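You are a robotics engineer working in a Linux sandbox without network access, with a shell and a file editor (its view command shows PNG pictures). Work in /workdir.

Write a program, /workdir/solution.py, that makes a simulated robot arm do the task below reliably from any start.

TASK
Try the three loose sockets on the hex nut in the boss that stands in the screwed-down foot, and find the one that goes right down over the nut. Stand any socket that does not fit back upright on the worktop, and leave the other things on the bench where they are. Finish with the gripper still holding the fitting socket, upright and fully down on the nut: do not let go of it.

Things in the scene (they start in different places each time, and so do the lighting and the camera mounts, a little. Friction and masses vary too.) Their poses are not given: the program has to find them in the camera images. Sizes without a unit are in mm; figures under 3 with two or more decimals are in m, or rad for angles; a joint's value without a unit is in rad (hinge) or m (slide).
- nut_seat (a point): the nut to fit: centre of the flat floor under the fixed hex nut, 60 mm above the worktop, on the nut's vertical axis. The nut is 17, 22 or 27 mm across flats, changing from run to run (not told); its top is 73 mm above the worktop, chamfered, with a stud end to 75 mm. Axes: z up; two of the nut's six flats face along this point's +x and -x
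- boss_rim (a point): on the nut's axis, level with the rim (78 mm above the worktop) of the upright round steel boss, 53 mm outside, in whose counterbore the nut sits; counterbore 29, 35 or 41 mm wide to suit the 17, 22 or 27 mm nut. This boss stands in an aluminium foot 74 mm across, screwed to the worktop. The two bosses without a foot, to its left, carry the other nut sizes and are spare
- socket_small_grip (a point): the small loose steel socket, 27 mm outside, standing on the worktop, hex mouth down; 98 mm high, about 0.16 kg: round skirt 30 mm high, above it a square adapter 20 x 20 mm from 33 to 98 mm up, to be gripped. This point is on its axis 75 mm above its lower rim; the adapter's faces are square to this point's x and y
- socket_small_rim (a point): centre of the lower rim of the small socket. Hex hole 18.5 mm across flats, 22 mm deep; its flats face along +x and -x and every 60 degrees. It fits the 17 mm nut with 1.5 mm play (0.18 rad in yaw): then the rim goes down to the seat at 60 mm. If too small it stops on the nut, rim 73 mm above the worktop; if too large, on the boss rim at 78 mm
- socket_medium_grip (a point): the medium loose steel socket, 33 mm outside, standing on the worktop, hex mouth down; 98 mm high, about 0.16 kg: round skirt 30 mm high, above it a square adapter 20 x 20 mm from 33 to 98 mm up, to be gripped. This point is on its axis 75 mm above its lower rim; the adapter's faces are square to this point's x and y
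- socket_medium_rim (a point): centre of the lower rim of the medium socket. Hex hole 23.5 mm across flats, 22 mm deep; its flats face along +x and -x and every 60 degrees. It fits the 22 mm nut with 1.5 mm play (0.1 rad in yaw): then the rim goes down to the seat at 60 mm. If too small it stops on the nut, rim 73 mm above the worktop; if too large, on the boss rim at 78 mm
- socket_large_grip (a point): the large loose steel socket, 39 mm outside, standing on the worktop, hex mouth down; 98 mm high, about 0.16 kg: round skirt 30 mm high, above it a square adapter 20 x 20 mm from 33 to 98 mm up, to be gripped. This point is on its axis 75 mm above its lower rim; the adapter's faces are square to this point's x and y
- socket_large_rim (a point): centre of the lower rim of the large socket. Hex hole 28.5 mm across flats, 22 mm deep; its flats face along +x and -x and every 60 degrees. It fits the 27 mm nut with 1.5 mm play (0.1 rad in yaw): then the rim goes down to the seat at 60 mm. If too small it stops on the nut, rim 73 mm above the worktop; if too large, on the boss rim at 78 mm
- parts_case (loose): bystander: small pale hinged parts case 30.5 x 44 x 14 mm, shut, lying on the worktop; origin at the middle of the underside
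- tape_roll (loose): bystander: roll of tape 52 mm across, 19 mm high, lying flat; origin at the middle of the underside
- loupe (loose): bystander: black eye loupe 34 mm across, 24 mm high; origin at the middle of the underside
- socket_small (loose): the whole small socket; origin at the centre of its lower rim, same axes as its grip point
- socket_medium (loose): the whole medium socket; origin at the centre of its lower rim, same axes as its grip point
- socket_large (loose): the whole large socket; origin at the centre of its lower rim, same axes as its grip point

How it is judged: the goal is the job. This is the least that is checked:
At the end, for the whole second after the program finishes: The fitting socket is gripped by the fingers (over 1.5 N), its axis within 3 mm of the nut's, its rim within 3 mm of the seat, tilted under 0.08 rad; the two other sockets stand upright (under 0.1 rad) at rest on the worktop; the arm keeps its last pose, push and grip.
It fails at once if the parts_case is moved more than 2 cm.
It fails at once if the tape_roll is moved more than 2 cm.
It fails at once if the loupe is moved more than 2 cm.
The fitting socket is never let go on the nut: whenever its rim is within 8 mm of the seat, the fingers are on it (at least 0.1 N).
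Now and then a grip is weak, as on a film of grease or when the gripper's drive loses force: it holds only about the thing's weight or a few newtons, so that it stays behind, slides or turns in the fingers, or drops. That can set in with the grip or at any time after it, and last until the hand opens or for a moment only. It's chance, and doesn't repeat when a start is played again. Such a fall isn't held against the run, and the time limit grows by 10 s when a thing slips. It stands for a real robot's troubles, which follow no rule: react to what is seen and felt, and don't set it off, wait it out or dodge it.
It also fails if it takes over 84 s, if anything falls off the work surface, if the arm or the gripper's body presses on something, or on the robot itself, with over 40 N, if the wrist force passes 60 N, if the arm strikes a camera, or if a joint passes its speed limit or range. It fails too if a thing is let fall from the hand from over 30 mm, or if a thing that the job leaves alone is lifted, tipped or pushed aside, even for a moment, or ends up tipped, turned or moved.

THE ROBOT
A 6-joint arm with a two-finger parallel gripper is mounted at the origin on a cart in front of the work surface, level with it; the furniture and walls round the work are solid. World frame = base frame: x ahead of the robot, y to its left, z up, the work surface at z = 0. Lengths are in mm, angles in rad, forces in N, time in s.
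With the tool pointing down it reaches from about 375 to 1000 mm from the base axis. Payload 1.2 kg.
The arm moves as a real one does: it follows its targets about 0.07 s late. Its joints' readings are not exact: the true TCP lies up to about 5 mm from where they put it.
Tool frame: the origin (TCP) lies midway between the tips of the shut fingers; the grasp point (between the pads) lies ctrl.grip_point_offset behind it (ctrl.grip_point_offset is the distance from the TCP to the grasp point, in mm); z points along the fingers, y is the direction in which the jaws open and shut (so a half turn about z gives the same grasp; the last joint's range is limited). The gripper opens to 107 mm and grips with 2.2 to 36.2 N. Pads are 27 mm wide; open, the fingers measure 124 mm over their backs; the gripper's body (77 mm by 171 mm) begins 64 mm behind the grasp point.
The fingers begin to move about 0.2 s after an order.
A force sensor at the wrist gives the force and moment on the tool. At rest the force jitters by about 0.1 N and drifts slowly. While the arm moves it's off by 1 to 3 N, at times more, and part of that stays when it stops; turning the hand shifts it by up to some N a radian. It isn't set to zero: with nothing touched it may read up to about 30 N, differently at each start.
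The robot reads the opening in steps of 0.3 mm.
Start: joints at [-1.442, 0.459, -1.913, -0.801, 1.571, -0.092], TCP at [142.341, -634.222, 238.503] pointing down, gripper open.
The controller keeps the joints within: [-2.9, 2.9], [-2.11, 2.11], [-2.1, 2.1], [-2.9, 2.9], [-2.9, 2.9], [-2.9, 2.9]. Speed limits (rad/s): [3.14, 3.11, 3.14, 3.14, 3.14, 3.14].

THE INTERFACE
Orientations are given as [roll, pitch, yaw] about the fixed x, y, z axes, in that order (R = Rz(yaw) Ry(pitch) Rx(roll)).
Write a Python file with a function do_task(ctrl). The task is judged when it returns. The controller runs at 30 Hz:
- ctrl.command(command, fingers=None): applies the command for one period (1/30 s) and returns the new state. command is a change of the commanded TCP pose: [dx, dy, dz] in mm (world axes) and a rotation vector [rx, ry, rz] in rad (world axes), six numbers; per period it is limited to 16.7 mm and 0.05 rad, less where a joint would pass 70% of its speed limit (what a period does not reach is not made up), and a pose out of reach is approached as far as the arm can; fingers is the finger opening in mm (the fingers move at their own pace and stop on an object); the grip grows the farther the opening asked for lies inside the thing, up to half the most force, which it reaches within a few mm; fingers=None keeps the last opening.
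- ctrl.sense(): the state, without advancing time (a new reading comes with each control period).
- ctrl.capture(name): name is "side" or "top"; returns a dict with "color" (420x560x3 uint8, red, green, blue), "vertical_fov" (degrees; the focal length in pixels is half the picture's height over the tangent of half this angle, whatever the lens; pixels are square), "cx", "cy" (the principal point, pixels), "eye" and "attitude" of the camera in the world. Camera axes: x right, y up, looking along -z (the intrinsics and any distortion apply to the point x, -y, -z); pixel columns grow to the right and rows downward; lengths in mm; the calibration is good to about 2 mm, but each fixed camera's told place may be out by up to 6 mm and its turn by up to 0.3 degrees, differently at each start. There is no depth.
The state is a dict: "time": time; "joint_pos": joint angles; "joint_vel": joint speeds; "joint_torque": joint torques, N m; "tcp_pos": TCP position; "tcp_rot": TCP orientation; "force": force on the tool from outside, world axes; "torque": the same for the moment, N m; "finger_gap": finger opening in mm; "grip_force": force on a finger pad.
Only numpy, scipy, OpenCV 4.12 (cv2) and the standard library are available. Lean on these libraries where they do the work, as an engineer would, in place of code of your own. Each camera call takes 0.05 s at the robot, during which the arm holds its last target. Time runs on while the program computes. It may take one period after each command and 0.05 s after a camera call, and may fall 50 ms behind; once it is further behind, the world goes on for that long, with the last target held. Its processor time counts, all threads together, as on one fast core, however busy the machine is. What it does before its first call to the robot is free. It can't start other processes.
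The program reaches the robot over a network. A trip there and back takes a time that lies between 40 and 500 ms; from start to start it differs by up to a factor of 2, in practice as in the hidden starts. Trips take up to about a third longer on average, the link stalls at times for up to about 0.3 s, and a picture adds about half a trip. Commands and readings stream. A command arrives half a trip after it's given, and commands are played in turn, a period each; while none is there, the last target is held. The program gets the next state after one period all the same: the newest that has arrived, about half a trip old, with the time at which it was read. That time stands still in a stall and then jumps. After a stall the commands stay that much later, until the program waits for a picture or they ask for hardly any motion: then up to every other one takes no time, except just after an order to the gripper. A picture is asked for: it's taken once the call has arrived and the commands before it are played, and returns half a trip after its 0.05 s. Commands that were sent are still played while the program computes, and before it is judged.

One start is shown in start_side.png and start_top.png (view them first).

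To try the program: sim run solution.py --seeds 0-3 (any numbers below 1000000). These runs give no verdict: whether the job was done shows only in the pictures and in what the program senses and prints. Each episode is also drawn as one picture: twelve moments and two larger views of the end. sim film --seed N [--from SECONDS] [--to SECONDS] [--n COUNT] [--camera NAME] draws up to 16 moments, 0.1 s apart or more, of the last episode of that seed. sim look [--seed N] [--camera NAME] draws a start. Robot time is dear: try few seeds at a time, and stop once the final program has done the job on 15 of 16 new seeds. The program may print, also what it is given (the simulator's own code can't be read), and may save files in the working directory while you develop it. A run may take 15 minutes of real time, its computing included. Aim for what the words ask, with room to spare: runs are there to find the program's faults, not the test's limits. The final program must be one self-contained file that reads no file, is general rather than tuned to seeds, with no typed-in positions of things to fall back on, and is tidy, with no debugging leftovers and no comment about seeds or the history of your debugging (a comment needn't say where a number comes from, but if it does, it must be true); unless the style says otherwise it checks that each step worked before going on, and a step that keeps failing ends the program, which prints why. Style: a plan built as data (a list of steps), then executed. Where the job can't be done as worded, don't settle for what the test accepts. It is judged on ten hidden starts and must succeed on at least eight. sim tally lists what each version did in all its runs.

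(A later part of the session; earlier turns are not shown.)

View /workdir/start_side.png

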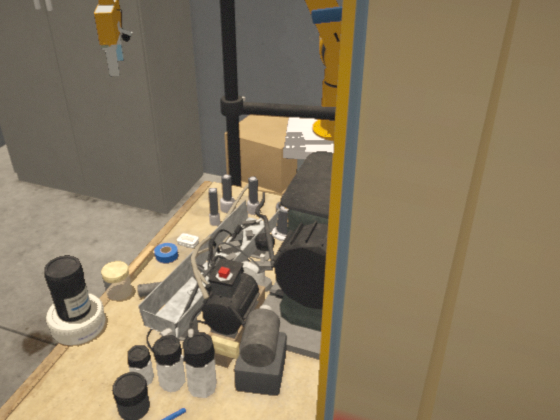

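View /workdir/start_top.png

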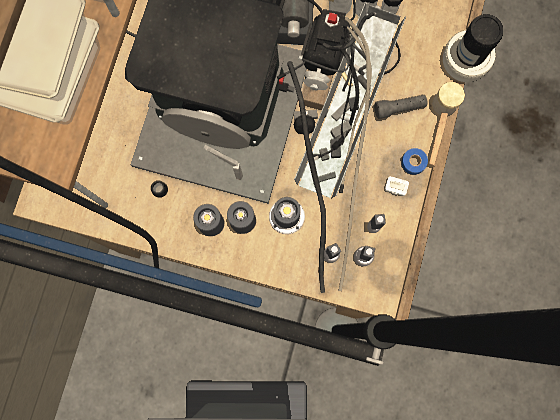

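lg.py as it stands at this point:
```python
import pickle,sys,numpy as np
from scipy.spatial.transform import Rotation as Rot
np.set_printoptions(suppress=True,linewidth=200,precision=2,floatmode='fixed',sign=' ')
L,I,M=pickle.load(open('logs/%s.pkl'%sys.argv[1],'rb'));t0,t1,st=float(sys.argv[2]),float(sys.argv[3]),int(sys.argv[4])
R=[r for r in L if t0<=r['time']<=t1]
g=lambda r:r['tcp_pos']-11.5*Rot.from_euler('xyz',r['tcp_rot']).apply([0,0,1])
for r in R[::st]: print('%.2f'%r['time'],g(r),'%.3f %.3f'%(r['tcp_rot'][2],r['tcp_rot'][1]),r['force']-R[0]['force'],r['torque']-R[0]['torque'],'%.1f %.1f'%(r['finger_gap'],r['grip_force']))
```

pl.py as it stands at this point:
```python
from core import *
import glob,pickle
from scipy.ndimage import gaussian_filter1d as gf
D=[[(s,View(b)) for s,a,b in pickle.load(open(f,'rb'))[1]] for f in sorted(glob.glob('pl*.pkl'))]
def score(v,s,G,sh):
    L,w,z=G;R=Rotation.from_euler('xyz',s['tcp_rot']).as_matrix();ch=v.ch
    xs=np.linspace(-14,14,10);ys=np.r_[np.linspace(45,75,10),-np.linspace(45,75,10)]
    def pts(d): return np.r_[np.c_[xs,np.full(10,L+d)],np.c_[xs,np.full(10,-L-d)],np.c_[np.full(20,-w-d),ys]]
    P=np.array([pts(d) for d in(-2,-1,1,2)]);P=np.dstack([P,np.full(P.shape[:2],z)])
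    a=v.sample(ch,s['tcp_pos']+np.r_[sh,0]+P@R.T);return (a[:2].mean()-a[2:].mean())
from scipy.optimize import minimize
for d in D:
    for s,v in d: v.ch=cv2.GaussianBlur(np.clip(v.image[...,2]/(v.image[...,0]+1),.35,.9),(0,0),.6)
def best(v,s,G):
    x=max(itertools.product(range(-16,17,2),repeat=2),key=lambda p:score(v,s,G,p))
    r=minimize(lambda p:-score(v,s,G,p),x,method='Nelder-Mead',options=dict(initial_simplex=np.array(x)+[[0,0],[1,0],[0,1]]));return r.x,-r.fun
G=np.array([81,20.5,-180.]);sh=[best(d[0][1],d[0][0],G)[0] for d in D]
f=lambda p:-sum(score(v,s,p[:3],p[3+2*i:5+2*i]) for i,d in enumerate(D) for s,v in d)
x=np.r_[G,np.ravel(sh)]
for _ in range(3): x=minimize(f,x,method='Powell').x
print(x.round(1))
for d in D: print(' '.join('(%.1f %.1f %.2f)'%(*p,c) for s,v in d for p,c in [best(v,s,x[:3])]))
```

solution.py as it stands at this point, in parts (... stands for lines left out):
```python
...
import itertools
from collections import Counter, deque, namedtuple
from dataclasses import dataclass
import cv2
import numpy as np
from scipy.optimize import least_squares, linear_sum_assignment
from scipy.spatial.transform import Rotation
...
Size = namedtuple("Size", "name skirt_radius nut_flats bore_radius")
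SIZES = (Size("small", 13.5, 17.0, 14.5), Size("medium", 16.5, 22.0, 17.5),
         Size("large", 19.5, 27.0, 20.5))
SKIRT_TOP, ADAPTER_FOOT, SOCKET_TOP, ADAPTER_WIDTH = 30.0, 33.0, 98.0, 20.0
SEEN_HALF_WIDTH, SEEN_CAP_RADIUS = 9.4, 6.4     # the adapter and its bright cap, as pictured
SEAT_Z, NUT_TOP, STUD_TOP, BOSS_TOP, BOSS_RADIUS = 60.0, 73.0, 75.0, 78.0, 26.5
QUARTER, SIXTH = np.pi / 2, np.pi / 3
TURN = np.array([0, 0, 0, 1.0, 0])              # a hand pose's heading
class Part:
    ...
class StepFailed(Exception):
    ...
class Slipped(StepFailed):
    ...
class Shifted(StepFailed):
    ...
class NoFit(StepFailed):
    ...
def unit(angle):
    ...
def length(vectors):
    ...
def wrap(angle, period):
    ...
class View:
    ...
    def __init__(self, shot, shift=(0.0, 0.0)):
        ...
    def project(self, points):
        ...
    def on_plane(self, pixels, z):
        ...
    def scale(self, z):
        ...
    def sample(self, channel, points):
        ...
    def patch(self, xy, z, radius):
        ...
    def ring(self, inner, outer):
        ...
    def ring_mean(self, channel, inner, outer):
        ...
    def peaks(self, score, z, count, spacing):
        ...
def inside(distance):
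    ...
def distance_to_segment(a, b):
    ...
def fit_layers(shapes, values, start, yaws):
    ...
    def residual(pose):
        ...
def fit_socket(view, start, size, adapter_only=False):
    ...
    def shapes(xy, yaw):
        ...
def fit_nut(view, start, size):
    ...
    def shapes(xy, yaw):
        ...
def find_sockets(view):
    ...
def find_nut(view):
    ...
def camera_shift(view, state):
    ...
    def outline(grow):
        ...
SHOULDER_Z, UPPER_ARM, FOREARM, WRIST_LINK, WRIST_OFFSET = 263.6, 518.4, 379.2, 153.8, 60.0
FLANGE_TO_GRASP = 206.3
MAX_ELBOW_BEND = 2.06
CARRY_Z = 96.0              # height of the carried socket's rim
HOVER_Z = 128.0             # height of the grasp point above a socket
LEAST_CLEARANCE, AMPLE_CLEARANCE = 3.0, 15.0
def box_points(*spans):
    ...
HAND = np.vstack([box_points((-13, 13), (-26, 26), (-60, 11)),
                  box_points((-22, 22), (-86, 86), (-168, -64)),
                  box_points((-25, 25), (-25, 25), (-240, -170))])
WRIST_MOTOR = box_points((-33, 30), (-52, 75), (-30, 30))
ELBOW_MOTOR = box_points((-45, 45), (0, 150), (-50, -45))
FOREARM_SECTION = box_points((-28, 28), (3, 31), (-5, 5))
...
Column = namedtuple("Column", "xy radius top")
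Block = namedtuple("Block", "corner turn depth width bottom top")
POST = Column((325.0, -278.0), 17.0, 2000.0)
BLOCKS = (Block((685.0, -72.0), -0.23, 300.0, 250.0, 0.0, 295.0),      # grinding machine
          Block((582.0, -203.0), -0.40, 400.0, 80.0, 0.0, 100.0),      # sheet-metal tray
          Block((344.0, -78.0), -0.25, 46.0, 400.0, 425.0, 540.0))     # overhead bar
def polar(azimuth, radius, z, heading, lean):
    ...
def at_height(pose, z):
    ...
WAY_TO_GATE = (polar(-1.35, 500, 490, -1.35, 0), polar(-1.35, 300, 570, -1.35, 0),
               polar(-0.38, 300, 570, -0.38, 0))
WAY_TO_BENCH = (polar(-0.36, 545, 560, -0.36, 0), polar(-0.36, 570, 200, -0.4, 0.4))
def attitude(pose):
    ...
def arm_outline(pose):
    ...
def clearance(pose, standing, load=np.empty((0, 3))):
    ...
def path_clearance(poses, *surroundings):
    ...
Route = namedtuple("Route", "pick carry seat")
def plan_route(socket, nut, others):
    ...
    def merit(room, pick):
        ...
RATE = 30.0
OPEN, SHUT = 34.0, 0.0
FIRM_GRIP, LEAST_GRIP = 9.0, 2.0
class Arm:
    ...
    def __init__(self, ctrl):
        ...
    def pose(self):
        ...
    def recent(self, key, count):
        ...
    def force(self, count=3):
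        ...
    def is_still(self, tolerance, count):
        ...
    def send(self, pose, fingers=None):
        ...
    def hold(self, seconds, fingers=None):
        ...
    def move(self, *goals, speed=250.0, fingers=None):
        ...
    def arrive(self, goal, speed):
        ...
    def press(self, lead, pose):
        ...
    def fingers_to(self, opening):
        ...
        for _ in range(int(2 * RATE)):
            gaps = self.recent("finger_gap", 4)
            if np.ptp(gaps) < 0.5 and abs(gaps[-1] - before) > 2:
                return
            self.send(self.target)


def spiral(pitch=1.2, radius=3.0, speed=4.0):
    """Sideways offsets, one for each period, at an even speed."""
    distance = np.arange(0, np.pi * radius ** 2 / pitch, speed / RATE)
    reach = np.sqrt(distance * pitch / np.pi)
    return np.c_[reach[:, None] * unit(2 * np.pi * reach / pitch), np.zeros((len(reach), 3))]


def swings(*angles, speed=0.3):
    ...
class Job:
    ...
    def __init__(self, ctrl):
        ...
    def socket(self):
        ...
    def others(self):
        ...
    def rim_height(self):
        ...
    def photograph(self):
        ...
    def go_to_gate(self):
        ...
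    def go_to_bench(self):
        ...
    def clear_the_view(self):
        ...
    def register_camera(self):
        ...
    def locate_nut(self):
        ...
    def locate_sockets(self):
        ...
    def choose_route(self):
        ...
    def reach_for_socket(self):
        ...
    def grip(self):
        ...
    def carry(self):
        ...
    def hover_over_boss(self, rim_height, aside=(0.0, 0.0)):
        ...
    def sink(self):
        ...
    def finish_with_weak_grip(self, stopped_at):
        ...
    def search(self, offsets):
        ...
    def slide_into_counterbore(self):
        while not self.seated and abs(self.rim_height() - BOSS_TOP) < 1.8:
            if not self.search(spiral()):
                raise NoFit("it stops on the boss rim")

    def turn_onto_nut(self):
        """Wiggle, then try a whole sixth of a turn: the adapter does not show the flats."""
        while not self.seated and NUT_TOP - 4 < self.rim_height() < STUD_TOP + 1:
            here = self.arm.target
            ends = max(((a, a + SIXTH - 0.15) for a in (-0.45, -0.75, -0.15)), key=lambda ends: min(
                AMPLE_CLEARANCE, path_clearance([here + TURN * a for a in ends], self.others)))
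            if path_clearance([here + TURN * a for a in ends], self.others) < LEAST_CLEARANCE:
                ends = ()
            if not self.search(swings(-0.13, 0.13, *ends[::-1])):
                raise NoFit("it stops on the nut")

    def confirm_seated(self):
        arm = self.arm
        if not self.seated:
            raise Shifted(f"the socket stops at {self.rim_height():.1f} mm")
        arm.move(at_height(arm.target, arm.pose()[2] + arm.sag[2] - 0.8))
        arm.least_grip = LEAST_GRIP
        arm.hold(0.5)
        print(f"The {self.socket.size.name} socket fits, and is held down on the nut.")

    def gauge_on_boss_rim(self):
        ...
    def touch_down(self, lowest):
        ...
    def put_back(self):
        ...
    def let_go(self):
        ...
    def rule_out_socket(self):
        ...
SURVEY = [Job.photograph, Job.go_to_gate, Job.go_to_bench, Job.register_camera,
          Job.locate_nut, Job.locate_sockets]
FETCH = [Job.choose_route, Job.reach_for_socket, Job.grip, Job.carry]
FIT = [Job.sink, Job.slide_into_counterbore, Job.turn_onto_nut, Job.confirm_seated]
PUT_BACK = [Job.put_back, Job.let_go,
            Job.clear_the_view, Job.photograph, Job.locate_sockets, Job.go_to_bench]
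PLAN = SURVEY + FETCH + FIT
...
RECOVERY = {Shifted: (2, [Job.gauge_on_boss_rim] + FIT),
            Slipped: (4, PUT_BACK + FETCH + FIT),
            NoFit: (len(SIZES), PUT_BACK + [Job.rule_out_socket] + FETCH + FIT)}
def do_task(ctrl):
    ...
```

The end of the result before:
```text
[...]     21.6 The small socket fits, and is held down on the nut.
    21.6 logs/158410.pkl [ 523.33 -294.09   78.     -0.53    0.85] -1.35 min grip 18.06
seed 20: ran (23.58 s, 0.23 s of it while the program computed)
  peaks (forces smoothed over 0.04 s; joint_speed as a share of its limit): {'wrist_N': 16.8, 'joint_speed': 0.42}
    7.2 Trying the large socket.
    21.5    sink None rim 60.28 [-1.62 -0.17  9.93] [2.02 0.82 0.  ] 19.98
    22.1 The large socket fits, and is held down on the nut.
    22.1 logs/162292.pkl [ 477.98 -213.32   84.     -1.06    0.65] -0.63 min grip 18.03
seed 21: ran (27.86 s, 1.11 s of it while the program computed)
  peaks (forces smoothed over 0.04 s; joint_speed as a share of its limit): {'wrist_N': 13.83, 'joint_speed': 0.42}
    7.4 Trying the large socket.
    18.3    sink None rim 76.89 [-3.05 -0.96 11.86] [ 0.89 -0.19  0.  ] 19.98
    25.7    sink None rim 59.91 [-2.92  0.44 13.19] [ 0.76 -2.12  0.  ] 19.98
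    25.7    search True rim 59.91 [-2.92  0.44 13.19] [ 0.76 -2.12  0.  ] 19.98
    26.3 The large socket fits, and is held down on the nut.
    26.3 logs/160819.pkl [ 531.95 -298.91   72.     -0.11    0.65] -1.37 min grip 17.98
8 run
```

```bash
cd /workdir; python3 - <<'E'
s=open('solution.py').read()
s=s.replace("radius=3.0, speed=4.0","radius=4.0, speed=4.5")
s=s.replace('''        while not self.seated and abs(self.rim_height() - BOSS_TOP) < 1.8:
            if not self.search(spiral()):
                raise NoFit("it stops on the boss rim")
''','''        for _ in range(3):                      # the chamfer may take it down in stages
            if self.seated or not STUD_TOP + 0.5 < self.rim_height() < BOSS_TOP + 2:
                return
            if not self.search(spiral()):
                raise NoFit("it stops on the boss rim")
''')
a=s.index('        while not self.seated and NUT_TOP - 4');b=s.index("    def confirm_seated")
s=s[:a]+'''        for _ in range(3):
            if self.seated or not NUT_TOP - 4 < self.rim_height() < STUD_TOP + 1:
                return
            if not self.search(swings(-0.13, 0.13, *self.room_to_turn())):
                raise NoFit("it stops on the nut")

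    def room_to_turn(self):
        """The ends of a swing that takes in every turn of the hexagon, if there is room for one."""
        for end in (0.45, 0.15, 0.75):
            ends = (end, end - SIXTH + 0.15)
            poses = [self.arm.target + TURN * angle for angle in ends]
            if path_clearance(poses, self.others) >= LEAST_CLEARANCE:
                return ends
        return ()

'''+s[b:]
open('solution.py','w').write(s)
E
cat > inj.sh <<'E'
# usage: inj.sh name seed  (injection code on stdin)
cat solution.py harness.py - > dev_$1.py; sim run dev_$1.py --seeds $2-$2 | grep -v -E "printed|1 run" > out_$1.txt
E
ORDER='
_fn=find_nut
def find_nut(v):
    m=_fn(v); w=[k for k in m if k.size.name=="%s"][0]; t=m[0]
    return [Part(w.size,t.xy,t.yaw),t]+[k for k in m if k is not w and k is not t]
'
printf "$ORDER" large | bash inj.sh big 18 &
printf "$ORDER" small | bash inj.sh small 14 &
bash inj.sh hex 15 <<'E' &
_fn=find_nut
def find_nut(v):
    m=_fn(v); m[0].yaw+=0.52; return m
E
wait
bash inj.sh shift 19 <<'E' &
_c=Job.hover_over_boss;_once=[]
def _h(j,*a,**k):
    _c(j,*a,**k)
    if not _once: _once.append(1); j.floor-=5
Job.hover_over_boss=_h
E
bash inj.sh weakcarry 20 <<'E' &
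_s=[]
def _hook(a):
    j=_J[0]
    if not _s and len(j.trail)==2: _s.append(1); print('INJECT'); return a[0],19.9
    return a
E
bash inj.sh weaksink 16 <<'E' &
_s=[]
def _hook(a):
    j=_J[0]
    if not _s and len(j.trail)==3 and j.rim_height()<70: _s.append(1); print('INJECT'); return a[0],19.9
    return a
E
wait; tail -n 40 out_*.txt
```

```text
==> out_big.txt <==
seed 18: stopped at 104.01 s: out of time (104.01 s, 1.12 s of it while the program computed)
  peaks (forces smoothed over 0.04 s; joint_speed as a share of its limit): {'wrist_N': 20.58, 'joint_speed': 0.42}
    7.3 Trying the large socket.
    16.8 The fingers slide; the socket stopped at 78.6 mm.
    18.2 sink: the grip is too weak to push with.
    24.3    touch_down False rim -3.41 [-0.06 -0.12  0.62] [ -66.95 -139.91    0.48] 19.98
    33.1 Trying the large socket.
    41.9    sink None rim 78.36 [-1.94  0.6  10.07] [ 0.95 -0.19  0.  ] 19.98
    51.4    search False rim 78.45 [ 1.52 -0.91  9.1 ] [0.82 3.79 0.  ] 19.98
    51.4 slide_into_counterbore: it stops on the boss rim.
    57.2    touch_down True rim 0.03 [-0.22  0.58  9.91] [ -66.5  -140.8     0.47] 19.98
    66.0 Trying the medium socket.
    69.5 grip: the grip has lost its force.
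    78.1 Trying the medium socket.
    81.6 carry: the grip has lost its force.
    84.0    touch_down True rim 2.36 [-1.87 -1.03 11.19] [-68.5  -81.12  -0.19] 19.98
    92.8 Trying the medium socket.
    103.9 logs/156754.pkl [ 473.71 -213.03   84.     -1.05    0.65] -0.87 min grip 0.0
seed 18 drawn, picture: /workdir/pics/film_58_18.png

==> out_hex.txt <==
seed 15: ran (41.63 s, 0.36 s of it while the program computed)
  peaks (forces smoothed over 0.04 s; joint_speed as a share of its limit): {'wrist_N': 17.48, 'joint_speed': 0.42}
    7.4 Trying the medium socket.
    19.7    sink None rim 74.03 [-2.05  0.75  8.72] [ 0.59 -0.09  0.  ] 19.98
    26.5    sink None rim 63.25 [-2.88  0.28  9.32] [0.66 0.85 0.39] 19.98
    26.5    search True rim 63.25 [-2.88  0.28  9.32] [0.66 0.85 0.39] 19.98
    26.5 confirm_seated: the socket stops at 63.2 mm.
    29.3    touch_down True rim 81.19 [-1.97 -0.44  8.12] [ 5.01 -1.13 -0.  ] 19.98
    33.2    sink None rim 70.75 [-2.32  1.13 12.52] [ 0.66 -0.22  0.  ] 19.98
    39.5    sink None rim 60.07 [-6.28 -1.15 16.62] [0.79 0.9  0.34] 19.98
    39.5    search True rim 60.07 [-6.28 -1.15 16.62] [0.79 0.9  0.34] 19.98
    40.1 The medium socket fits, and is held down on the nut.
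    40.1 logs/154728.pkl [ 471.25 -268.     84.      0.35    0.6 ] -0.83 min grip 18.02
seed 15 drawn, picture: /workdir/pics/film_59_15.png

==> out_shift.txt <==
seed 19: ran (46.32 s, 0.86 s of it while the program computed)
  peaks (forces smoothed over 0.04 s; joint_speed as a share of its limit): {'wrist_N': 14.43, 'joint_speed': 0.42}
    7.4 Trying the small socket.
    13.4 grip: the fingers slide along the socket.
    22.2 Trying the small socket.
    35.2    sink None rim 64.73 [-2.42 -1.9  12.87] [ 0.59 -0.09  0.  ] 19.98
    35.2 confirm_seated: the socket stops at 64.7 mm.
    37.7    touch_down True rim 82.72 [-1.48 -0.35  8.28] [ 5.47 -0.79  0.  ] 19.98
    44.2    sink None rim 59.99 [-2.86 -0.09 12.44] [ 0.89 -0.26  0.  ] 19.98
    44.8 The small socket fits, and is held down on the nut.
    44.8 logs/158410.pkl [ 523.36 -294.14   78.     -0.53    0.85] -1.35 min grip 0.0
seed 19 drawn, picture: /workdir/pics/film_63_19.png

==> out_small.txt <==
seed 14: ran (52.74 s, 0.53 s of it while the program computed)
  peaks (forces smoothed over 0.04 s; joint_speed as a share of its limit): {'wrist_N': 20.17, 'joint_speed': 0.42}
    7.0 Trying the small socket.
    18.6    sink None rim 73.72 [-1.85 -0.08  7.63] [ 0.69 -0.24  0.  ] 19.98
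    24.6    search False rim 73.67 [-0.1   0.25  4.23] [-0.16 -0.35 -0.28] 19.98
    24.6 turn_onto_nut: it stops on the nut.
    31.0    touch_down True rim 0.05 [-0.8   1.18  8.6 ] [ -74.7  -129.19    1.49] 19.98
    39.9 Trying the large socket.
    50.7    sink None rim 60.33 [-2.45  0.05 13.54] [ 0.92 -0.21  0.  ] 19.98
    51.3 The large socket fits, and is held down on the nut.
    51.3 logs/155567.pkl [ 471.4  -207.51   72.     -0.6     0.55] -1.0 min grip 0.0
seed 14 drawn, picture: /workdir/pics/film_60_14.png

==> out_weakcarry.txt <==
seed 20: stopped at 84.00 s: out of time (84.0 s, 0.57 s of it while the program computed)
  peaks (forces smoothed over 0.04 s; joint_speed as a share of its limit): {'wrist_N': 24.37, 'joint_speed': 0.42}
    7.2 Trying the large socket.
    11.9 INJECT
    12.4 carry: the grip has lost its force.
    17.8    touch_down True rim -0.34 [-0.89  0.2   8.29] [-57.98 -69.71  -0.43] 19.98
    26.7 Trying the large socket.
    37.3    sink None rim 78.47 [-1.72  0.66 10.03] [ 1.04 -0.32  0.  ] 19.98
    46.7    sink None rim 77.23 [-6.79  0.99 20.34] [ 2.22  2.68 -0.  ] 19.98
    46.7    search True rim 77.23 [-6.79  0.99 20.34] [ 2.22  2.68 -0.  ] 19.98
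    54.8 slide_into_counterbore: the socket is caught deeper than it seemed.
    59.0    touch_down True rim 77.67 [-1.64 -0.05  9.11] [ 5.28 -1.1   0.  ] 19.98
    61.6    sink None rim 77.49 [-1.47  0.7  11.61] [ 1.07 -0.37  0.  ] 19.98
    71.1    search False rim 76.91 [ 0.32 -0.25  7.91] [0.32 3.44 0.  ] 19.98
    71.1 slide_into_counterbore: it stops on the boss rim.
    78.1    touch_down True rim 0.23 [-0.82  1.33 10.23] [-60.81 -70.25   1.63] 19.98
    83.5 logs/162292.pkl [ 475.28 -213.7    72.      0.48    0.7 ] -1.15 min grip 0.0
seed 20 drawn, picture: /workdir/pics/film_61_20.png

==> out_weaksink.txt <==
seed 16: ran (24.82 s, 0.42 s of it while the program computed)
  peaks (forces smoothed over 0.04 s; joint_speed as a share of its limit): {'wrist_N': 17.82, 'joint_speed': 0.42}
    7.3 Trying the small socket.
    19.2 INJECT
    22.7    sink None rim 60.33 [-1.53  0.88  9.14] [0.95 0.22 0.  ] 19.98
    23.3 The small socket fits, and is held down on the nut.
    23.3 logs/158357.pkl [ 475.3  -209.53   84.     -0.99    0.65] -0.79 min grip 5.92
seed 16 drawn, picture: /workdir/pics/film_62_16.png
```

View /workdir/pics/film_61_20.png

```bash
cd /workdir; python3 lg.py 162292 28.5 33 4; echo;  python3 lg.py 162292 36.5 56 7
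```

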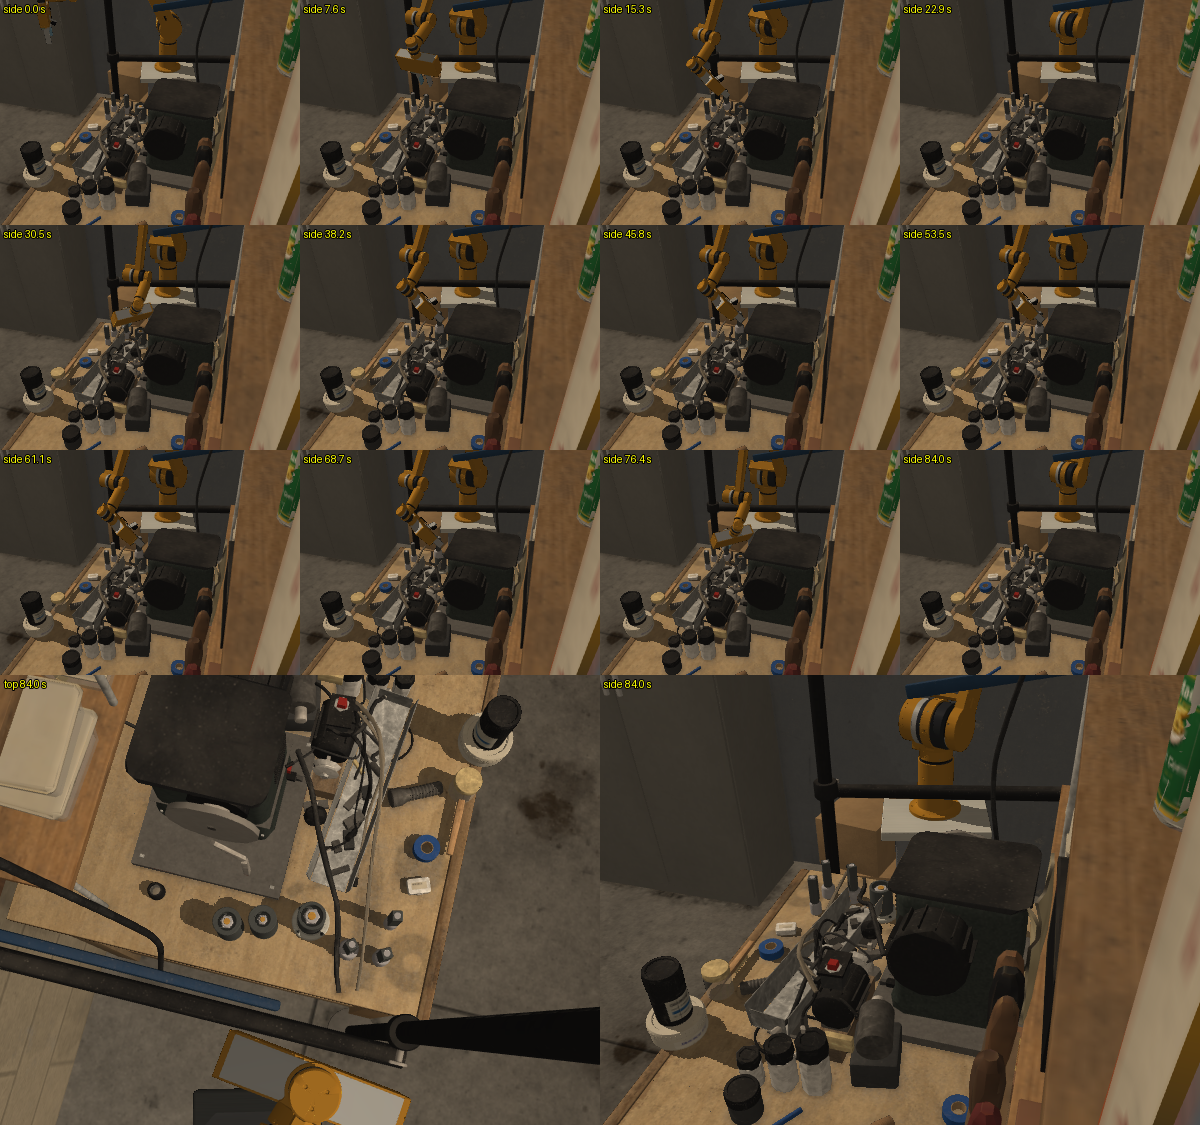

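```text
28.52 [ 475.58 -213.93  109.36] 0.477 0.698 [ 0.00  0.00  0.00] [ 0.00  0.00  0.00] 34.0 0.0
28.67 [ 475.23 -213.83   94.45] 0.478 0.699 [ 0.53  0.61  0.36] [ 0.01  0.01  0.00] 34.0 0.0
28.77 [ 475.03 -213.84   84.86] 0.478 0.700 [ 1.11  0.04  1.11] [-0.00 -0.00  0.00] 34.0 0.0
28.93 [ 474.95 -213.90   74.12] 0.478 0.700 [ 0.45  0.85 -0.39] [ 0.01 -0.02  0.00] 34.0 0.0
29.05 [ 475.04 -213.95   72.06] 0.478 0.699 [ 0.35  0.49  0.08] [-0.00 -0.01 -0.01] 34.0 0.0
29.20 [ 475.21 -213.99   72.33] 0.477 0.699 [ 0.70  0.88  0.28] [-0.01 -0.01  0.01] 34.0 0.0
29.31 [ 475.30 -214.02   72.57] 0.477 0.699 [ 0.51  0.55 -0.11] [-0.00 -0.02  0.00] 34.0 0.0
29.38 [ 475.30 -214.04   72.63] 0.477 0.698 [ 0.41  0.39  0.06] [-0.01  0.01 -0.00] 34.0 0.0
29.58 [ 475.32 -214.04   72.65] 0.477 0.698 [ 0.45  0.53  0.06] [ 0.00  0.01  0.00] 34.0 0.0
29.72 [ 475.33 -214.02   72.66] 0.477 0.698 [ 0.24  0.44  0.22] [-0.00 -0.00 -0.02] 34.0 0.0
29.86 [ 475.32 -214.06   72.65] 0.477 0.698 [ 0.42  0.31  0.23] [ 0.00 -0.00 -0.00] 34.0 0.0
29.99 [ 475.32 -214.09   72.69] 0.476 0.699 [ 0.31  0.25  0.27] [-0.00 -0.00 -0.00] 34.0 0.0
30.13 [ 475.17 -214.02   72.48] 0.476 0.699 [ 0.31  0.51  0.24] [-0.00 -0.00 -0.01] 31.6 0.0
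30.13 [ 475.17 -214.02   72.48] 0.476 0.699 [ 0.31  0.51  0.24] [-0.00 -0.00 -0.01] 31.6 0.0
30.39 [ 475.20 -213.92   72.28] 0.477 0.700 [-0.12  0.28  2.25] [-0.11  0.34 -0.01] 20.0 18.1
30.52 [ 475.20 -213.91   72.25] 0.477 0.700 [-0.34  0.23  2.84] [-0.12  0.48 -0.03] 20.0 18.1
30.65 [ 475.24 -213.91   72.24] 0.477 0.701 [-0.63  0.43  3.51] [-0.13  0.60 -0.06] 20.0 18.1
30.79 [ 475.73 -214.39   72.17] 0.477 0.701 [-1.74  1.90 15.82] [-0.39  2.19 -0.32] 20.0 18.1
30.93 [ 475.80 -214.39   72.17] 0.477 0.701 [-2.38  1.57 15.28] [-0.37  2.14 -0.30] 20.0 18.1
31.06 [ 474.88 -213.28   72.91] 0.479 0.701 [ 0.21  1.13 -3.28] [ 0.19 -0.30 -0.04] 20.0 18.1
31.18 [ 473.24 -212.69   88.38] 0.484 0.706 [ 1.39  1.29 -4.19] [ 0.14 -0.25 -0.00] 20.0 18.1
31.32 [ 474.52 -213.14  120.65] 0.480 0.702 [ 3.02 -0.52 -1.62] [ 0.09 -0.19 -0.00] 20.0 18.1
31.44 [ 475.51 -213.51  150.38] 0.477 0.699 [ 1.29 -0.09 -0.36] [ 0.09 -0.14  0.01] 20.0 18.1
31.59 [ 476.14 -213.73  169.37] 0.475 0.696 [ 0.51  0.07 -0.41] [ 0.06 -0.13  0.02] 20.0 18.1
31.70 [ 475.64 -212.60  169.03] 0.462 0.698 [ 0.34  0.89 -1.79] [ 0.09 -0.17  0.00] 20.0 18.1
31.87 [ 479.55 -207.38  167.58] 0.346 0.700 [-0.63 -0.47 -1.83] [ 0.04 -0.21  0.02] 20.0 18.1
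31.99 [ 485.20 -201.84  167.59] 0.209 0.700 [ 0.53  1.25 -2.41] [-0.05 -0.24  0.02] 20.0 18.1
32.13 [ 490.72 -196.20  167.32] 0.066 0.700 [ 0.51  1.10 -1.49] [-0.15 -0.25  0.02] 20.0 18.1
32.26 [ 493.14 -193.68  167.14] -0.001 0.701 [ 1.18  0.85 -1.72] [-0.17 -0.25  0.02] 20.0 18.1
32.39 [ 493.52 -192.10  167.43] -0.023 0.701 [-0.10  0.94 -2.27] [-0.19 -0.23  0.01] 20.0 18.1
32.52 [ 495.79 -189.90  168.62] -0.073 0.699 [-0.16  1.26 -0.59] [-0.22 -0.20  0.02] 20.0 18.1
32.64 [ 499.09 -186.34  168.79] -0.157 0.698 [-0.40  1.79 -0.28] [-0.27 -0.20  0.01] 20.0 18.1
32.80 [ 504.77 -180.04  168.59] -0.307 0.698 [ 0.19  2.28 -2.55] [-0.34 -0.18 -0.01] 20.0 18.1
32.92 [ 509.72 -174.53  168.47] -0.439 0.698 [ 0.77  2.99 -2.63] [-0.41 -0.15 -0.04] 20.0 18.1

36.52 [ 536.38 -144.04  151.09] -1.154 0.700 [ 0.00  0.00  0.00] [ 0.00  0.00  0.00] 20.0 18.1
36.73 [ 536.91 -144.13  150.67] -1.153 0.699 [-1.59  0.41  8.45] [ 0.87  0.70  0.10] 20.0 18.1
36.99 [ 537.35 -144.20  150.65] -1.152 0.698 [-1.37  1.30 10.02] [ 1.03  0.74  0.09] 20.0 18.1
37.23 [ 537.36 -144.20  150.63] -1.152 0.698 [-1.47  0.98 10.06] [ 1.06  0.75  0.10] 20.0 18.1
37.45 [ 537.36 -144.20  150.62] -1.152 0.698 [-1.34  1.10 10.24] [ 1.06  0.75  0.10] 20.0 18.1
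37.67 [ 537.34 -144.07  150.60] -1.152 0.698 [-0.23 -0.03 10.19] [ 0.89  0.59  0.06] 20.0 18.1
37.93 [ 537.33 -144.20  150.64] -1.151 0.698 [-0.38  1.16  8.43] [ 0.86  0.48  0.00] 20.0 18.1
38.16 [ 537.67 -144.42  150.69] -1.151 0.699 [-0.93  1.89  8.27] [ 0.94  0.59  0.04] 20.0 18.1
38.37 [ 538.02 -144.21  150.67] -1.152 0.698 [-0.42 -0.36  7.17] [ 0.46  0.44  0.09] 20.0 18.1
38.61 [ 538.25 -143.63  150.57] -1.152 0.697 [-0.30 -0.61  9.62] [ 0.64  0.55  0.10] 20.0 18.1
38.84 [ 538.06 -143.21  150.43] -1.151 0.697 [ 0.56 -0.77 10.52] [ 0.69  0.28 -0.01] 20.0 18.1
39.10 [ 537.44 -142.75  150.26] -1.150 0.697 [ 1.10 -0.65  9.80] [ 0.77  0.13 -0.10] 20.0 18.1
39.32 [ 537.07 -143.01  150.29] -1.149 0.698 [  1.07   1.30  11.54] [ 1.31  0.27 -0.15] 20.0 18.1
39.56 [ 536.79 -143.39  150.33] -1.149 0.699 [  1.54   2.21  11.70] [ 1.57  0.18 -0.27] 20.0 18.1
39.79 [ 536.79 -143.72  150.43] -1.149 0.700 [ 1.42  3.61  8.37] [ 1.43  0.05 -0.31] 20.0 18.1
40.02 [ 537.04 -144.70  150.49] -1.150 0.699 [-0.58  1.45 10.21] [ 1.26  0.69 -0.00] 20.0 18.1
40.27 [ 537.72 -145.13  150.50] -1.151 0.700 [-0.94  1.36 10.77] [ 1.24  0.83  0.08] 20.0 18.1
40.50 [ 538.39 -145.30  150.49] -1.152 0.699 [-1.05  0.71 10.79] [ 1.03  0.86  0.17] 20.0 18.1
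40.73 [ 538.93 -144.91  150.48] -1.152 0.698 [-0.61 -0.73  9.96] [ 0.71  0.65  0.17] 20.0 18.1
40.95 [ 539.24 -144.28  150.45] -1.152 0.698 [-1.68 -0.65  9.59] [ 0.65  0.77  0.26] 20.0 18.1
41.18 [ 539.28 -143.58  150.31] -1.153 0.698 [-2.84 -1.41 13.76] [ 0.96  1.07  0.35] 20.0 18.1
41.42 [ 538.87 -142.72  150.05] -1.152 0.698 [-1.02 -1.14 11.72] [ 0.79  0.74  0.22] 20.0 18.1
41.66 [ 538.41 -142.15  149.86] -1.151 0.697 [ 0.51 -0.86 10.83] [ 0.78  0.38  0.05] 20.0 18.1
41.89 [ 537.92 -141.72  149.75] -1.150 0.697 [ 1.56 -0.66 10.78] [ 0.87  0.15 -0.09] 20.0 18.1
42.13 [ 537.12 -141.45  149.68] -1.149 0.698 [ 2.02 -0.10 10.13] [ 0.89  0.10 -0.14] 20.0 18.1
42.36 [ 536.45 -141.70  149.68] -1.149 0.698 [  1.87   1.29  10.85] [ 1.16  0.17 -0.19] 20.0 18.1
42.59 [ 536.29 -141.90  149.72] -1.148 0.698 [  2.77   2.70  10.69] [ 1.44  0.02 -0.32] 20.0 18.1
42.83 [ 536.15 -142.20  149.77] -1.147 0.699 [  3.65   4.27  10.60] [ 1.78 -0.20 -0.53] 20.0 18.1
43.06 [ 536.01 -142.53  149.89] -1.147 0.700 [ 4.83  5.38  7.63] [ 1.74 -0.56 -0.69] 20.0 18.1
43.27 [ 536.08 -142.87  149.96] -1.147 0.701 [ 4.19  6.44  6.84] [ 1.95 -0.50 -0.75] 20.0 18.1
43.52 [ 536.41 -143.35  150.04] -1.148 0.703 [ 3.13  7.09  8.30] [ 2.15 -0.13 -0.65] 20.0 18.1
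43.73 [ 536.75 -144.59  149.98] -1.148 0.701 [ 2.13 -1.47 13.12] [ 1.18  0.45 -0.14] 20.0 18.1
43.99 [ 537.34 -146.18  150.20] -1.151 0.699 [-0.89  1.34 11.57] [ 1.27  0.92  0.05] 20.0 18.1
44.23 [ 538.01 -146.59  150.20] -1.152 0.699 [-0.79  0.80 10.67] [ 1.22  0.91  0.09] 20.0 18.1
44.45 [ 538.40 -146.52  150.16] -1.154 0.699 [-2.72 -0.11 12.68] [ 1.15  1.37  0.36] 20.0 18.1
44.69 [ 538.73 -146.27  150.14] -1.155 0.699 [-4.57 -1.29 13.55] [ 0.99  1.69  0.58] 20.0 18.1
44.92 [ 538.95 -145.72  150.09] -1.155 0.699 [-4.91 -2.25 13.53] [ 0.82  1.70  0.65] 20.0 18.1
45.17 [ 539.13 -144.86  150.03] -1.156 0.699 [-6.08 -2.12 14.46] [ 0.86  1.95  0.78] 20.0 18.1
45.39 [ 539.22 -144.03  149.90] -1.156 0.699 [-7.09 -2.73 18.54] [ 1.20  2.27  0.90] 20.0 18.1
45.62 [ 539.10 -143.26  149.79] -1.156 0.698 [-6.37 -2.56 17.34] [ 1.09  2.09  0.83] 20.0 18.1
45.86 [ 538.85 -142.15  149.65] -1.155 0.698 [-4.43 -2.10 15.84] [ 1.11  1.65  0.63] 20.0 18.1
46.08 [ 538.54 -141.38  149.53] -1.154 0.698 [-2.50 -1.29 14.11] [ 1.00  1.21  0.40] 20.0 18.1
46.31 [ 538.42 -141.20  149.46] -1.154 0.699 [-3.73  0.61 11.85] [ 1.19  1.28  0.39] 20.0 18.1
46.56 [ 538.55 -141.22  149.38] -1.154 0.699 [-6.33  1.39 20.47] [ 2.18  2.16  0.62] 20.0 18.1
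46.77 [ 538.56 -141.19  149.39] -1.154 0.699 [-6.30  1.55 20.94] [ 2.26  2.16  0.62] 20.0 18.1
47.02 [ 538.44 -141.19  149.41] -1.154 0.699 [-4.14  1.08 17.06] [ 1.74  1.55  0.43] 20.0 18.1
47.26 [ 538.31 -141.32  149.43] -1.153 0.699 [-2.85  2.08 15.80] [ 1.92  1.26  0.25] 20.0 18.1
47.50 [ 538.34 -141.45  149.49] -1.153 0.700 [-2.92  2.43 12.78] [ 1.72  1.13  0.23] 20.0 18.1
47.72 [ 538.51 -141.45  149.49] -1.154 0.700 [-4.58  2.24 14.88] [ 1.81  1.54  0.41] 20.0 18.1
47.97 [ 538.61 -141.21  149.48] -1.155 0.700 [-5.14  0.33 14.78] [ 1.46  1.69  0.55] 20.0 18.1
48.19 [ 538.52 -141.03  149.37] -1.155 0.699 [-5.00 -0.40 17.06] [ 1.50  1.72  0.56] 20.0 18.1
48.42 [ 538.31 -140.91  149.35] -1.154 0.697 [-3.17 -1.63 14.80] [ 1.09  1.19  0.38] 20.0 18.1
48.65 [ 538.02 -140.88  149.29] -1.152 0.697 [-0.91 -0.01 13.20] [ 1.22  0.72  0.11] 20.0 18.1
48.88 [ 537.94 -141.15  149.34] -1.151 0.698 [-0.80  2.47 13.54] [ 1.72  0.68  0.01] 20.0 18.1
49.13 [ 537.76 -141.60  149.43] -1.151 0.698 [  0.04   2.36  10.34] [ 1.48  0.42 -0.09] 20.0 18.1
49.37 [ 537.85 -142.18  149.49] -1.152 0.699 [-0.69  2.92 11.10] [ 1.58  0.71  0.01] 20.0 18.1
49.59 [ 538.18 -142.39  149.53] -1.152 0.701 [-2.98  3.10 13.32] [ 1.92  1.23  0.22] 20.0 18.1
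49.81 [ 538.43 -142.46  149.54] -1.154 0.701 [-4.70  3.71 15.51] [ 2.14  1.70  0.42] 20.0 18.1
50.05 [ 538.65 -142.31  149.53] -1.156 0.701 [-7.10  2.32 16.88] [ 2.00  2.18  0.67] 20.0 18.1
50.28 [ 538.74 -142.00  149.47] -1.157 0.700 [-7.32  0.42 16.59] [ 1.55  2.25  0.81] 20.0 18.1
50.52 [ 538.89 -141.72  149.41] -1.158 0.700 [-9.04 -0.84 18.39] [ 1.50  2.62  1.00] 20.0 18.2
50.75 [ 538.85 -141.26  149.28] -1.158 0.699 [-8.41 -1.42 19.71] [ 1.46  2.52  0.98] 20.0 18.1
50.99 [ 538.54 -140.71  149.10] -1.157 0.698 [-6.80 -1.83 17.50] [ 1.26  2.07  0.80] 20.0 18.1
51.23 [ 538.03 -140.12  148.87] -1.156 0.698 [-4.28 -1.14 16.21] [ 1.26  1.59  0.55] 20.0 18.1
51.45 [ 537.68 -139.77  148.75] -1.155 0.697 [-2.64 -0.61 14.80] [ 1.22  1.22  0.34] 20.0 18.1
51.67 [ 537.45 -139.77  148.72] -1.152 0.697 [-1.14  0.01 13.40] [ 1.20  0.80  0.15] 20.0 18.1
51.92 [ 537.29 -139.99  148.76] -1.151 0.698 [  0.57   1.62  12.55] [ 1.51  0.44 -0.07] 20.0 18.1
52.16 [ 537.11 -140.35  148.81] -1.150 0.698 [  0.62   3.37  13.51] [ 1.88  0.46 -0.17] 20.0 18.1
52.39 [ 536.85 -140.89  148.89] -1.150 0.699 [  1.32   4.15  12.89] [ 1.99  0.31 -0.28] 20.0 18.1
52.62 [ 536.86 -141.20  149.01] -1.150 0.700 [ 1.96  5.54  9.23] [ 1.96  0.05 -0.42] 20.0 18.1
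52.85 [ 537.11 -141.52  149.03] -1.150 0.702 [ 0.65  6.74  9.80] [ 2.22  0.29 -0.40] 20.0 18.1
53.10 [ 537.52 -141.86  149.11] -1.151 0.703 [-1.08  6.91 12.22] [ 2.52  0.84 -0.19] 20.0 18.1
53.33 [ 537.87 -142.20  149.13] -1.152 0.704 [-3.30  6.59 14.16] [ 2.67  1.33  0.06] 20.0 18.1
53.56 [ 538.28 -142.61  149.17] -1.154 0.704 [-5.44  6.36 15.18] [ 2.65  1.73  0.30] 20.0 18.1
53.80 [ 538.62 -142.65  149.18] -1.156 0.704 [-7.64  5.42 17.65] [ 2.71  2.25  0.58] 20.0 18.1
54.02 [ 538.84 -142.53  149.18] -1.157 0.703 [-9.29  3.58 18.71] [ 2.53  2.69  0.83] 20.0 18.1
54.24 [ 538.97 -142.31  149.13] -1.158 0.703 [-10.38   1.82  19.70] [ 2.21  2.88  1.01] 20.0 18.1
54.50 [ 539.10 -142.01  149.10] -1.160 0.702 [-11.49   0.14  20.43] [ 1.89  3.16  1.20] 20.0 18.2
54.73 [ 539.32 -141.62  149.01] -1.160 0.700 [-12.13  -1.10  22.17] [ 1.87  3.34  1.32] 20.0 18.2
54.95 [ 538.96 -141.26  148.82] -1.158 0.700 [-8.30 -0.90 19.95] [ 1.60  2.48  0.94] 20.0 18.1
55.17 [ 538.08 -141.64  149.16] -1.154 0.699 [ 0.54  0.62  2.40] [ 0.22  0.00 -0.04] 20.0 18.1
55.42 [ 537.60 -141.60  158.00] -1.155 0.700 [ 0.06 -0.36 -0.65] [ 0.00  0.00  0.00] 20.0 18.1
55.67 [ 537.97 -141.95  168.42] -1.154 0.698 [ 0.58  0.52  0.79] [ 0.00  0.01 -0.01] 20.0 18.1
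55.90 [ 538.46 -142.60  171.17] -1.154 0.698 [-0.15  0.49 -0.72] [ 0.02  0.03  0.00] 20.0 18.1
```

```bash
cd /workdir; cat > exp2.py <<'E'

def peck(j):
    arm=j.arm;out=[]
    t0=arm.recent('torque',6).mean(0)
    for r in (2.7,5):
        for a in np.arange(6)*SIXTH+(r>3)*.5:
            arm.move(at_height(arm.target,j.floor+80+arm.sag[2]),speed=40);arm.move(at_height(j.route.seat+arm.sag+np.r_[r*unit(a),0,0,0],arm.target[2]),speed=40)
            for i in range(90):
                arm.press(1.6,arm.target)
                if j.rim_height()<75.5 or (arm.is_still(.15,12) and arm.force(12)[2]>4):break
            out.append((r,a,j.rim_height(),arm.force(8),arm.recent('torque',8).mean(0)-t0,arm.pose(),j.socket.size.skirt_radius))
    _p.dump(out,open('pk%d.pkl'%(_I[0][2]['eye'].sum()),'wb'))
PLAN[-4:]=[peck]
E
cat solution.py harness.py exp2.py > dev.py; sim run dev.py --seeds 19-20 | grep -v drawn;  sim run dev.py --seeds 11-11 | grep -v drawn
cat > pk.py <<'E'
from solution import *
import pickle,glob
for f in glob.glob('pk*.pkl'):
    print(f)
    for r,a,h,F,T,pose,R in pickle.load(open(f,'rb')):
        o='r%.1f a%4d h%.1f F%s R%.1f'%(r,np.degrees(a),h,F.round(1),R)
        for L in (150,170,190,206):
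            q=attitude(pose).apply([0,0,L])-[0,0,pose[2]-h];t=T*1000-np.cross(q,F);c=np.array([-t[1],t[0]])/F[2]
            o+=' | %3.0f %4.0f'%(length(c),np.degrees(wrap(np.arctan2(c[1],c[0])-a,2*np.pi)))
        print(o)
E
python3 pk.py
```

```text
seed 19: ran (49.53 s, 1.29 s of it while the program computed)
  peaks (forces smoothed over 0.04 s; joint_speed as a share of its limit): {'wrist_N': 11.9, 'joint_speed': 0.42}
  printed:
    7.4 Trying the small socket.
    11.5 grip: the fingers slide along the socket.
    20.2 Trying the small socket.
    25.9 grip: the fingers slide along the socket.
    34.5 Trying the small socket.
    47.4    sink None rim 59.73 [-2.51 -1.95 13.39] [ 0.75 -0.08  0.  ] 19.98
    48.0 The small socket fits, and is held down on the nut.
    48.0 logs/158410.pkl [ 523.3  -294.4    78.     -0.52    0.85] -1.35 min grip 0.0
seed 20: ran (40.88 s, 0.37 s of it while the program computed)
  peaks (forces smoothed over 0.04 s; joint_speed as a share of its limit): {'wrist_N': 16.55, 'joint_speed': 0.42}
  printed:
    7.2 Trying the large socket.
    39.4 logs/162292.pkl [ 477.98 -213.32   84.     -1.06    0.65] -0.63 min grip 18.03
2 run
seed 11: ran (36.18 s, 0.62 s of it while the program computed)
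  peaks (forces smoothed over 0.04 s; joint_speed as a share of its limit): {'wrist_N': 19.75, 'joint_speed': 0.42}
  printed:
    7.2 Trying the medium socket.
    34.7 logs/155954.pkl [ 472.43 -208.49   72.      0.09    0.55] -0.27 min grip 17.98
1 run
pk1559.pkl
r2.7 a   0 h78.3 F[-2.1  0.6 10.5] R16.5 |  11  163 |   3  -10 |  16  -15 |  28  -15
r2.7 a  59 h75.4 F[-0.7 -1.8  0.3] R16.5 | 391   48 | 496   37 | 612   30 | 709   26
r2.7 a 119 h75.5 F[ 0.6 -0.6  0.4] R16.5 |  34 -158 |  13 -111 |  25  -25 |  46  -12
r2.7 a 180 h78.0 F[-1.2  1.2 11.3] R16.5 |  30   -6 |  18    4 |   9   42 |  10  108
r2.7 a 239 h78.3 F[-1.7  1.4 10.3] R16.5 |  28  -54 |  17  -32 |  13   22 |  19   57
r2.7 a 299 h78.4 F[-2.2  0.7  9.6] R16.5 |  17 -117 |   6  -64 |  14   19 |  25   30
r5.0 a  28 h78.4 F[-2.2  0.  10.3] R16.5 |  23   90 |  18   54 |  22   14 |  30   -4
r5.0 a  88 h78.3 F[-1.8 -0.6 10.4] R16.5 |  39   45 |  30   29 |  24    3 |  25  -21
r5.0 a 148 h78.3 F[-1.3  0.7 11.1] R16.5 |  34   -1 |  22   -8 |  11  -33 |   8  -92
r5.0 a 208 h78.4 F[-1.5  1.4 10.9] R16.5 |  29  -32 |  17  -17 |  10   33 |  14   84
r5.0 a 268 h78.4 F[-1.9  0.8 10.8] R16.5 |  21 -107 |   7 -108 |   7   76 |  18   75
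r5.0 a 328 h78.4 F[-2.5  0.3 10.4] R16.5 |  12  169 |   7   74 |  19   36 |  31   29
pk1622.pkl
r2.7 a   0 h75.4 F[ 0.  -0.   0.1] R19.5 |  89 -124 |  93 -120 |  97 -116 | 101 -113
r2.7 a  59 h75.5 F[ 0.4 -1.8  0.5] R19.5 | 135 -143 |  80 -141 |  26 -128 |  21   10
r2.7 a 119 h78.1 F[-1.   0.6  8.3] R19.5 |  45   44 |  31   53 |  20   72 |  15  107
r2.7 a 180 h78.1 F[-1.3  0.4  8.5] R19.5 |  40  -21 |  26  -14 |  13    7 |   9   67
r2.7 a 239 h78.1 F[-1.   0.9  9.6] R19.5 |  36  -68 |  25  -51 |  18  -16 |  20   18
r2.7 a 299 h77.9 F[-1.2  0.7  7.9] R19.5 |  27 -114 |  19  -82 |  20  -37 |  28  -15
r5.0 a  28 h78.0 F[-1.7  0.6  8.4] R19.5 |  17  100 |   5   37 |  15  -41 |  27  -50
r5.0 a  88 h78.2 F[-1.7 -0.   9.7] R19.5 |  28   39 |  16   18 |  12  -44 |  18  -81
r5.0 a 148 h78.2 F[-1.3  0.2  9.4] R19.5 |  40  -11 |  26  -16 |  13  -34 |   7  -92
r5.0 a 208 h78.1 F[-1.1 -0.2  8.9] R19.5 |  46  -59 |  33  -59 |  19  -60 |   8  -62
r5.0 a 268 h78.1 F[-1.7  1.   9.6] R19.5 |  19  -92 |  10  -40 |  17   21 |  28   35
r5.0 a 328 h78.1 F[-2.4  0.7  8.9] R19.5 |   7  169 |  10    8 |  26    3 |  39    2
```

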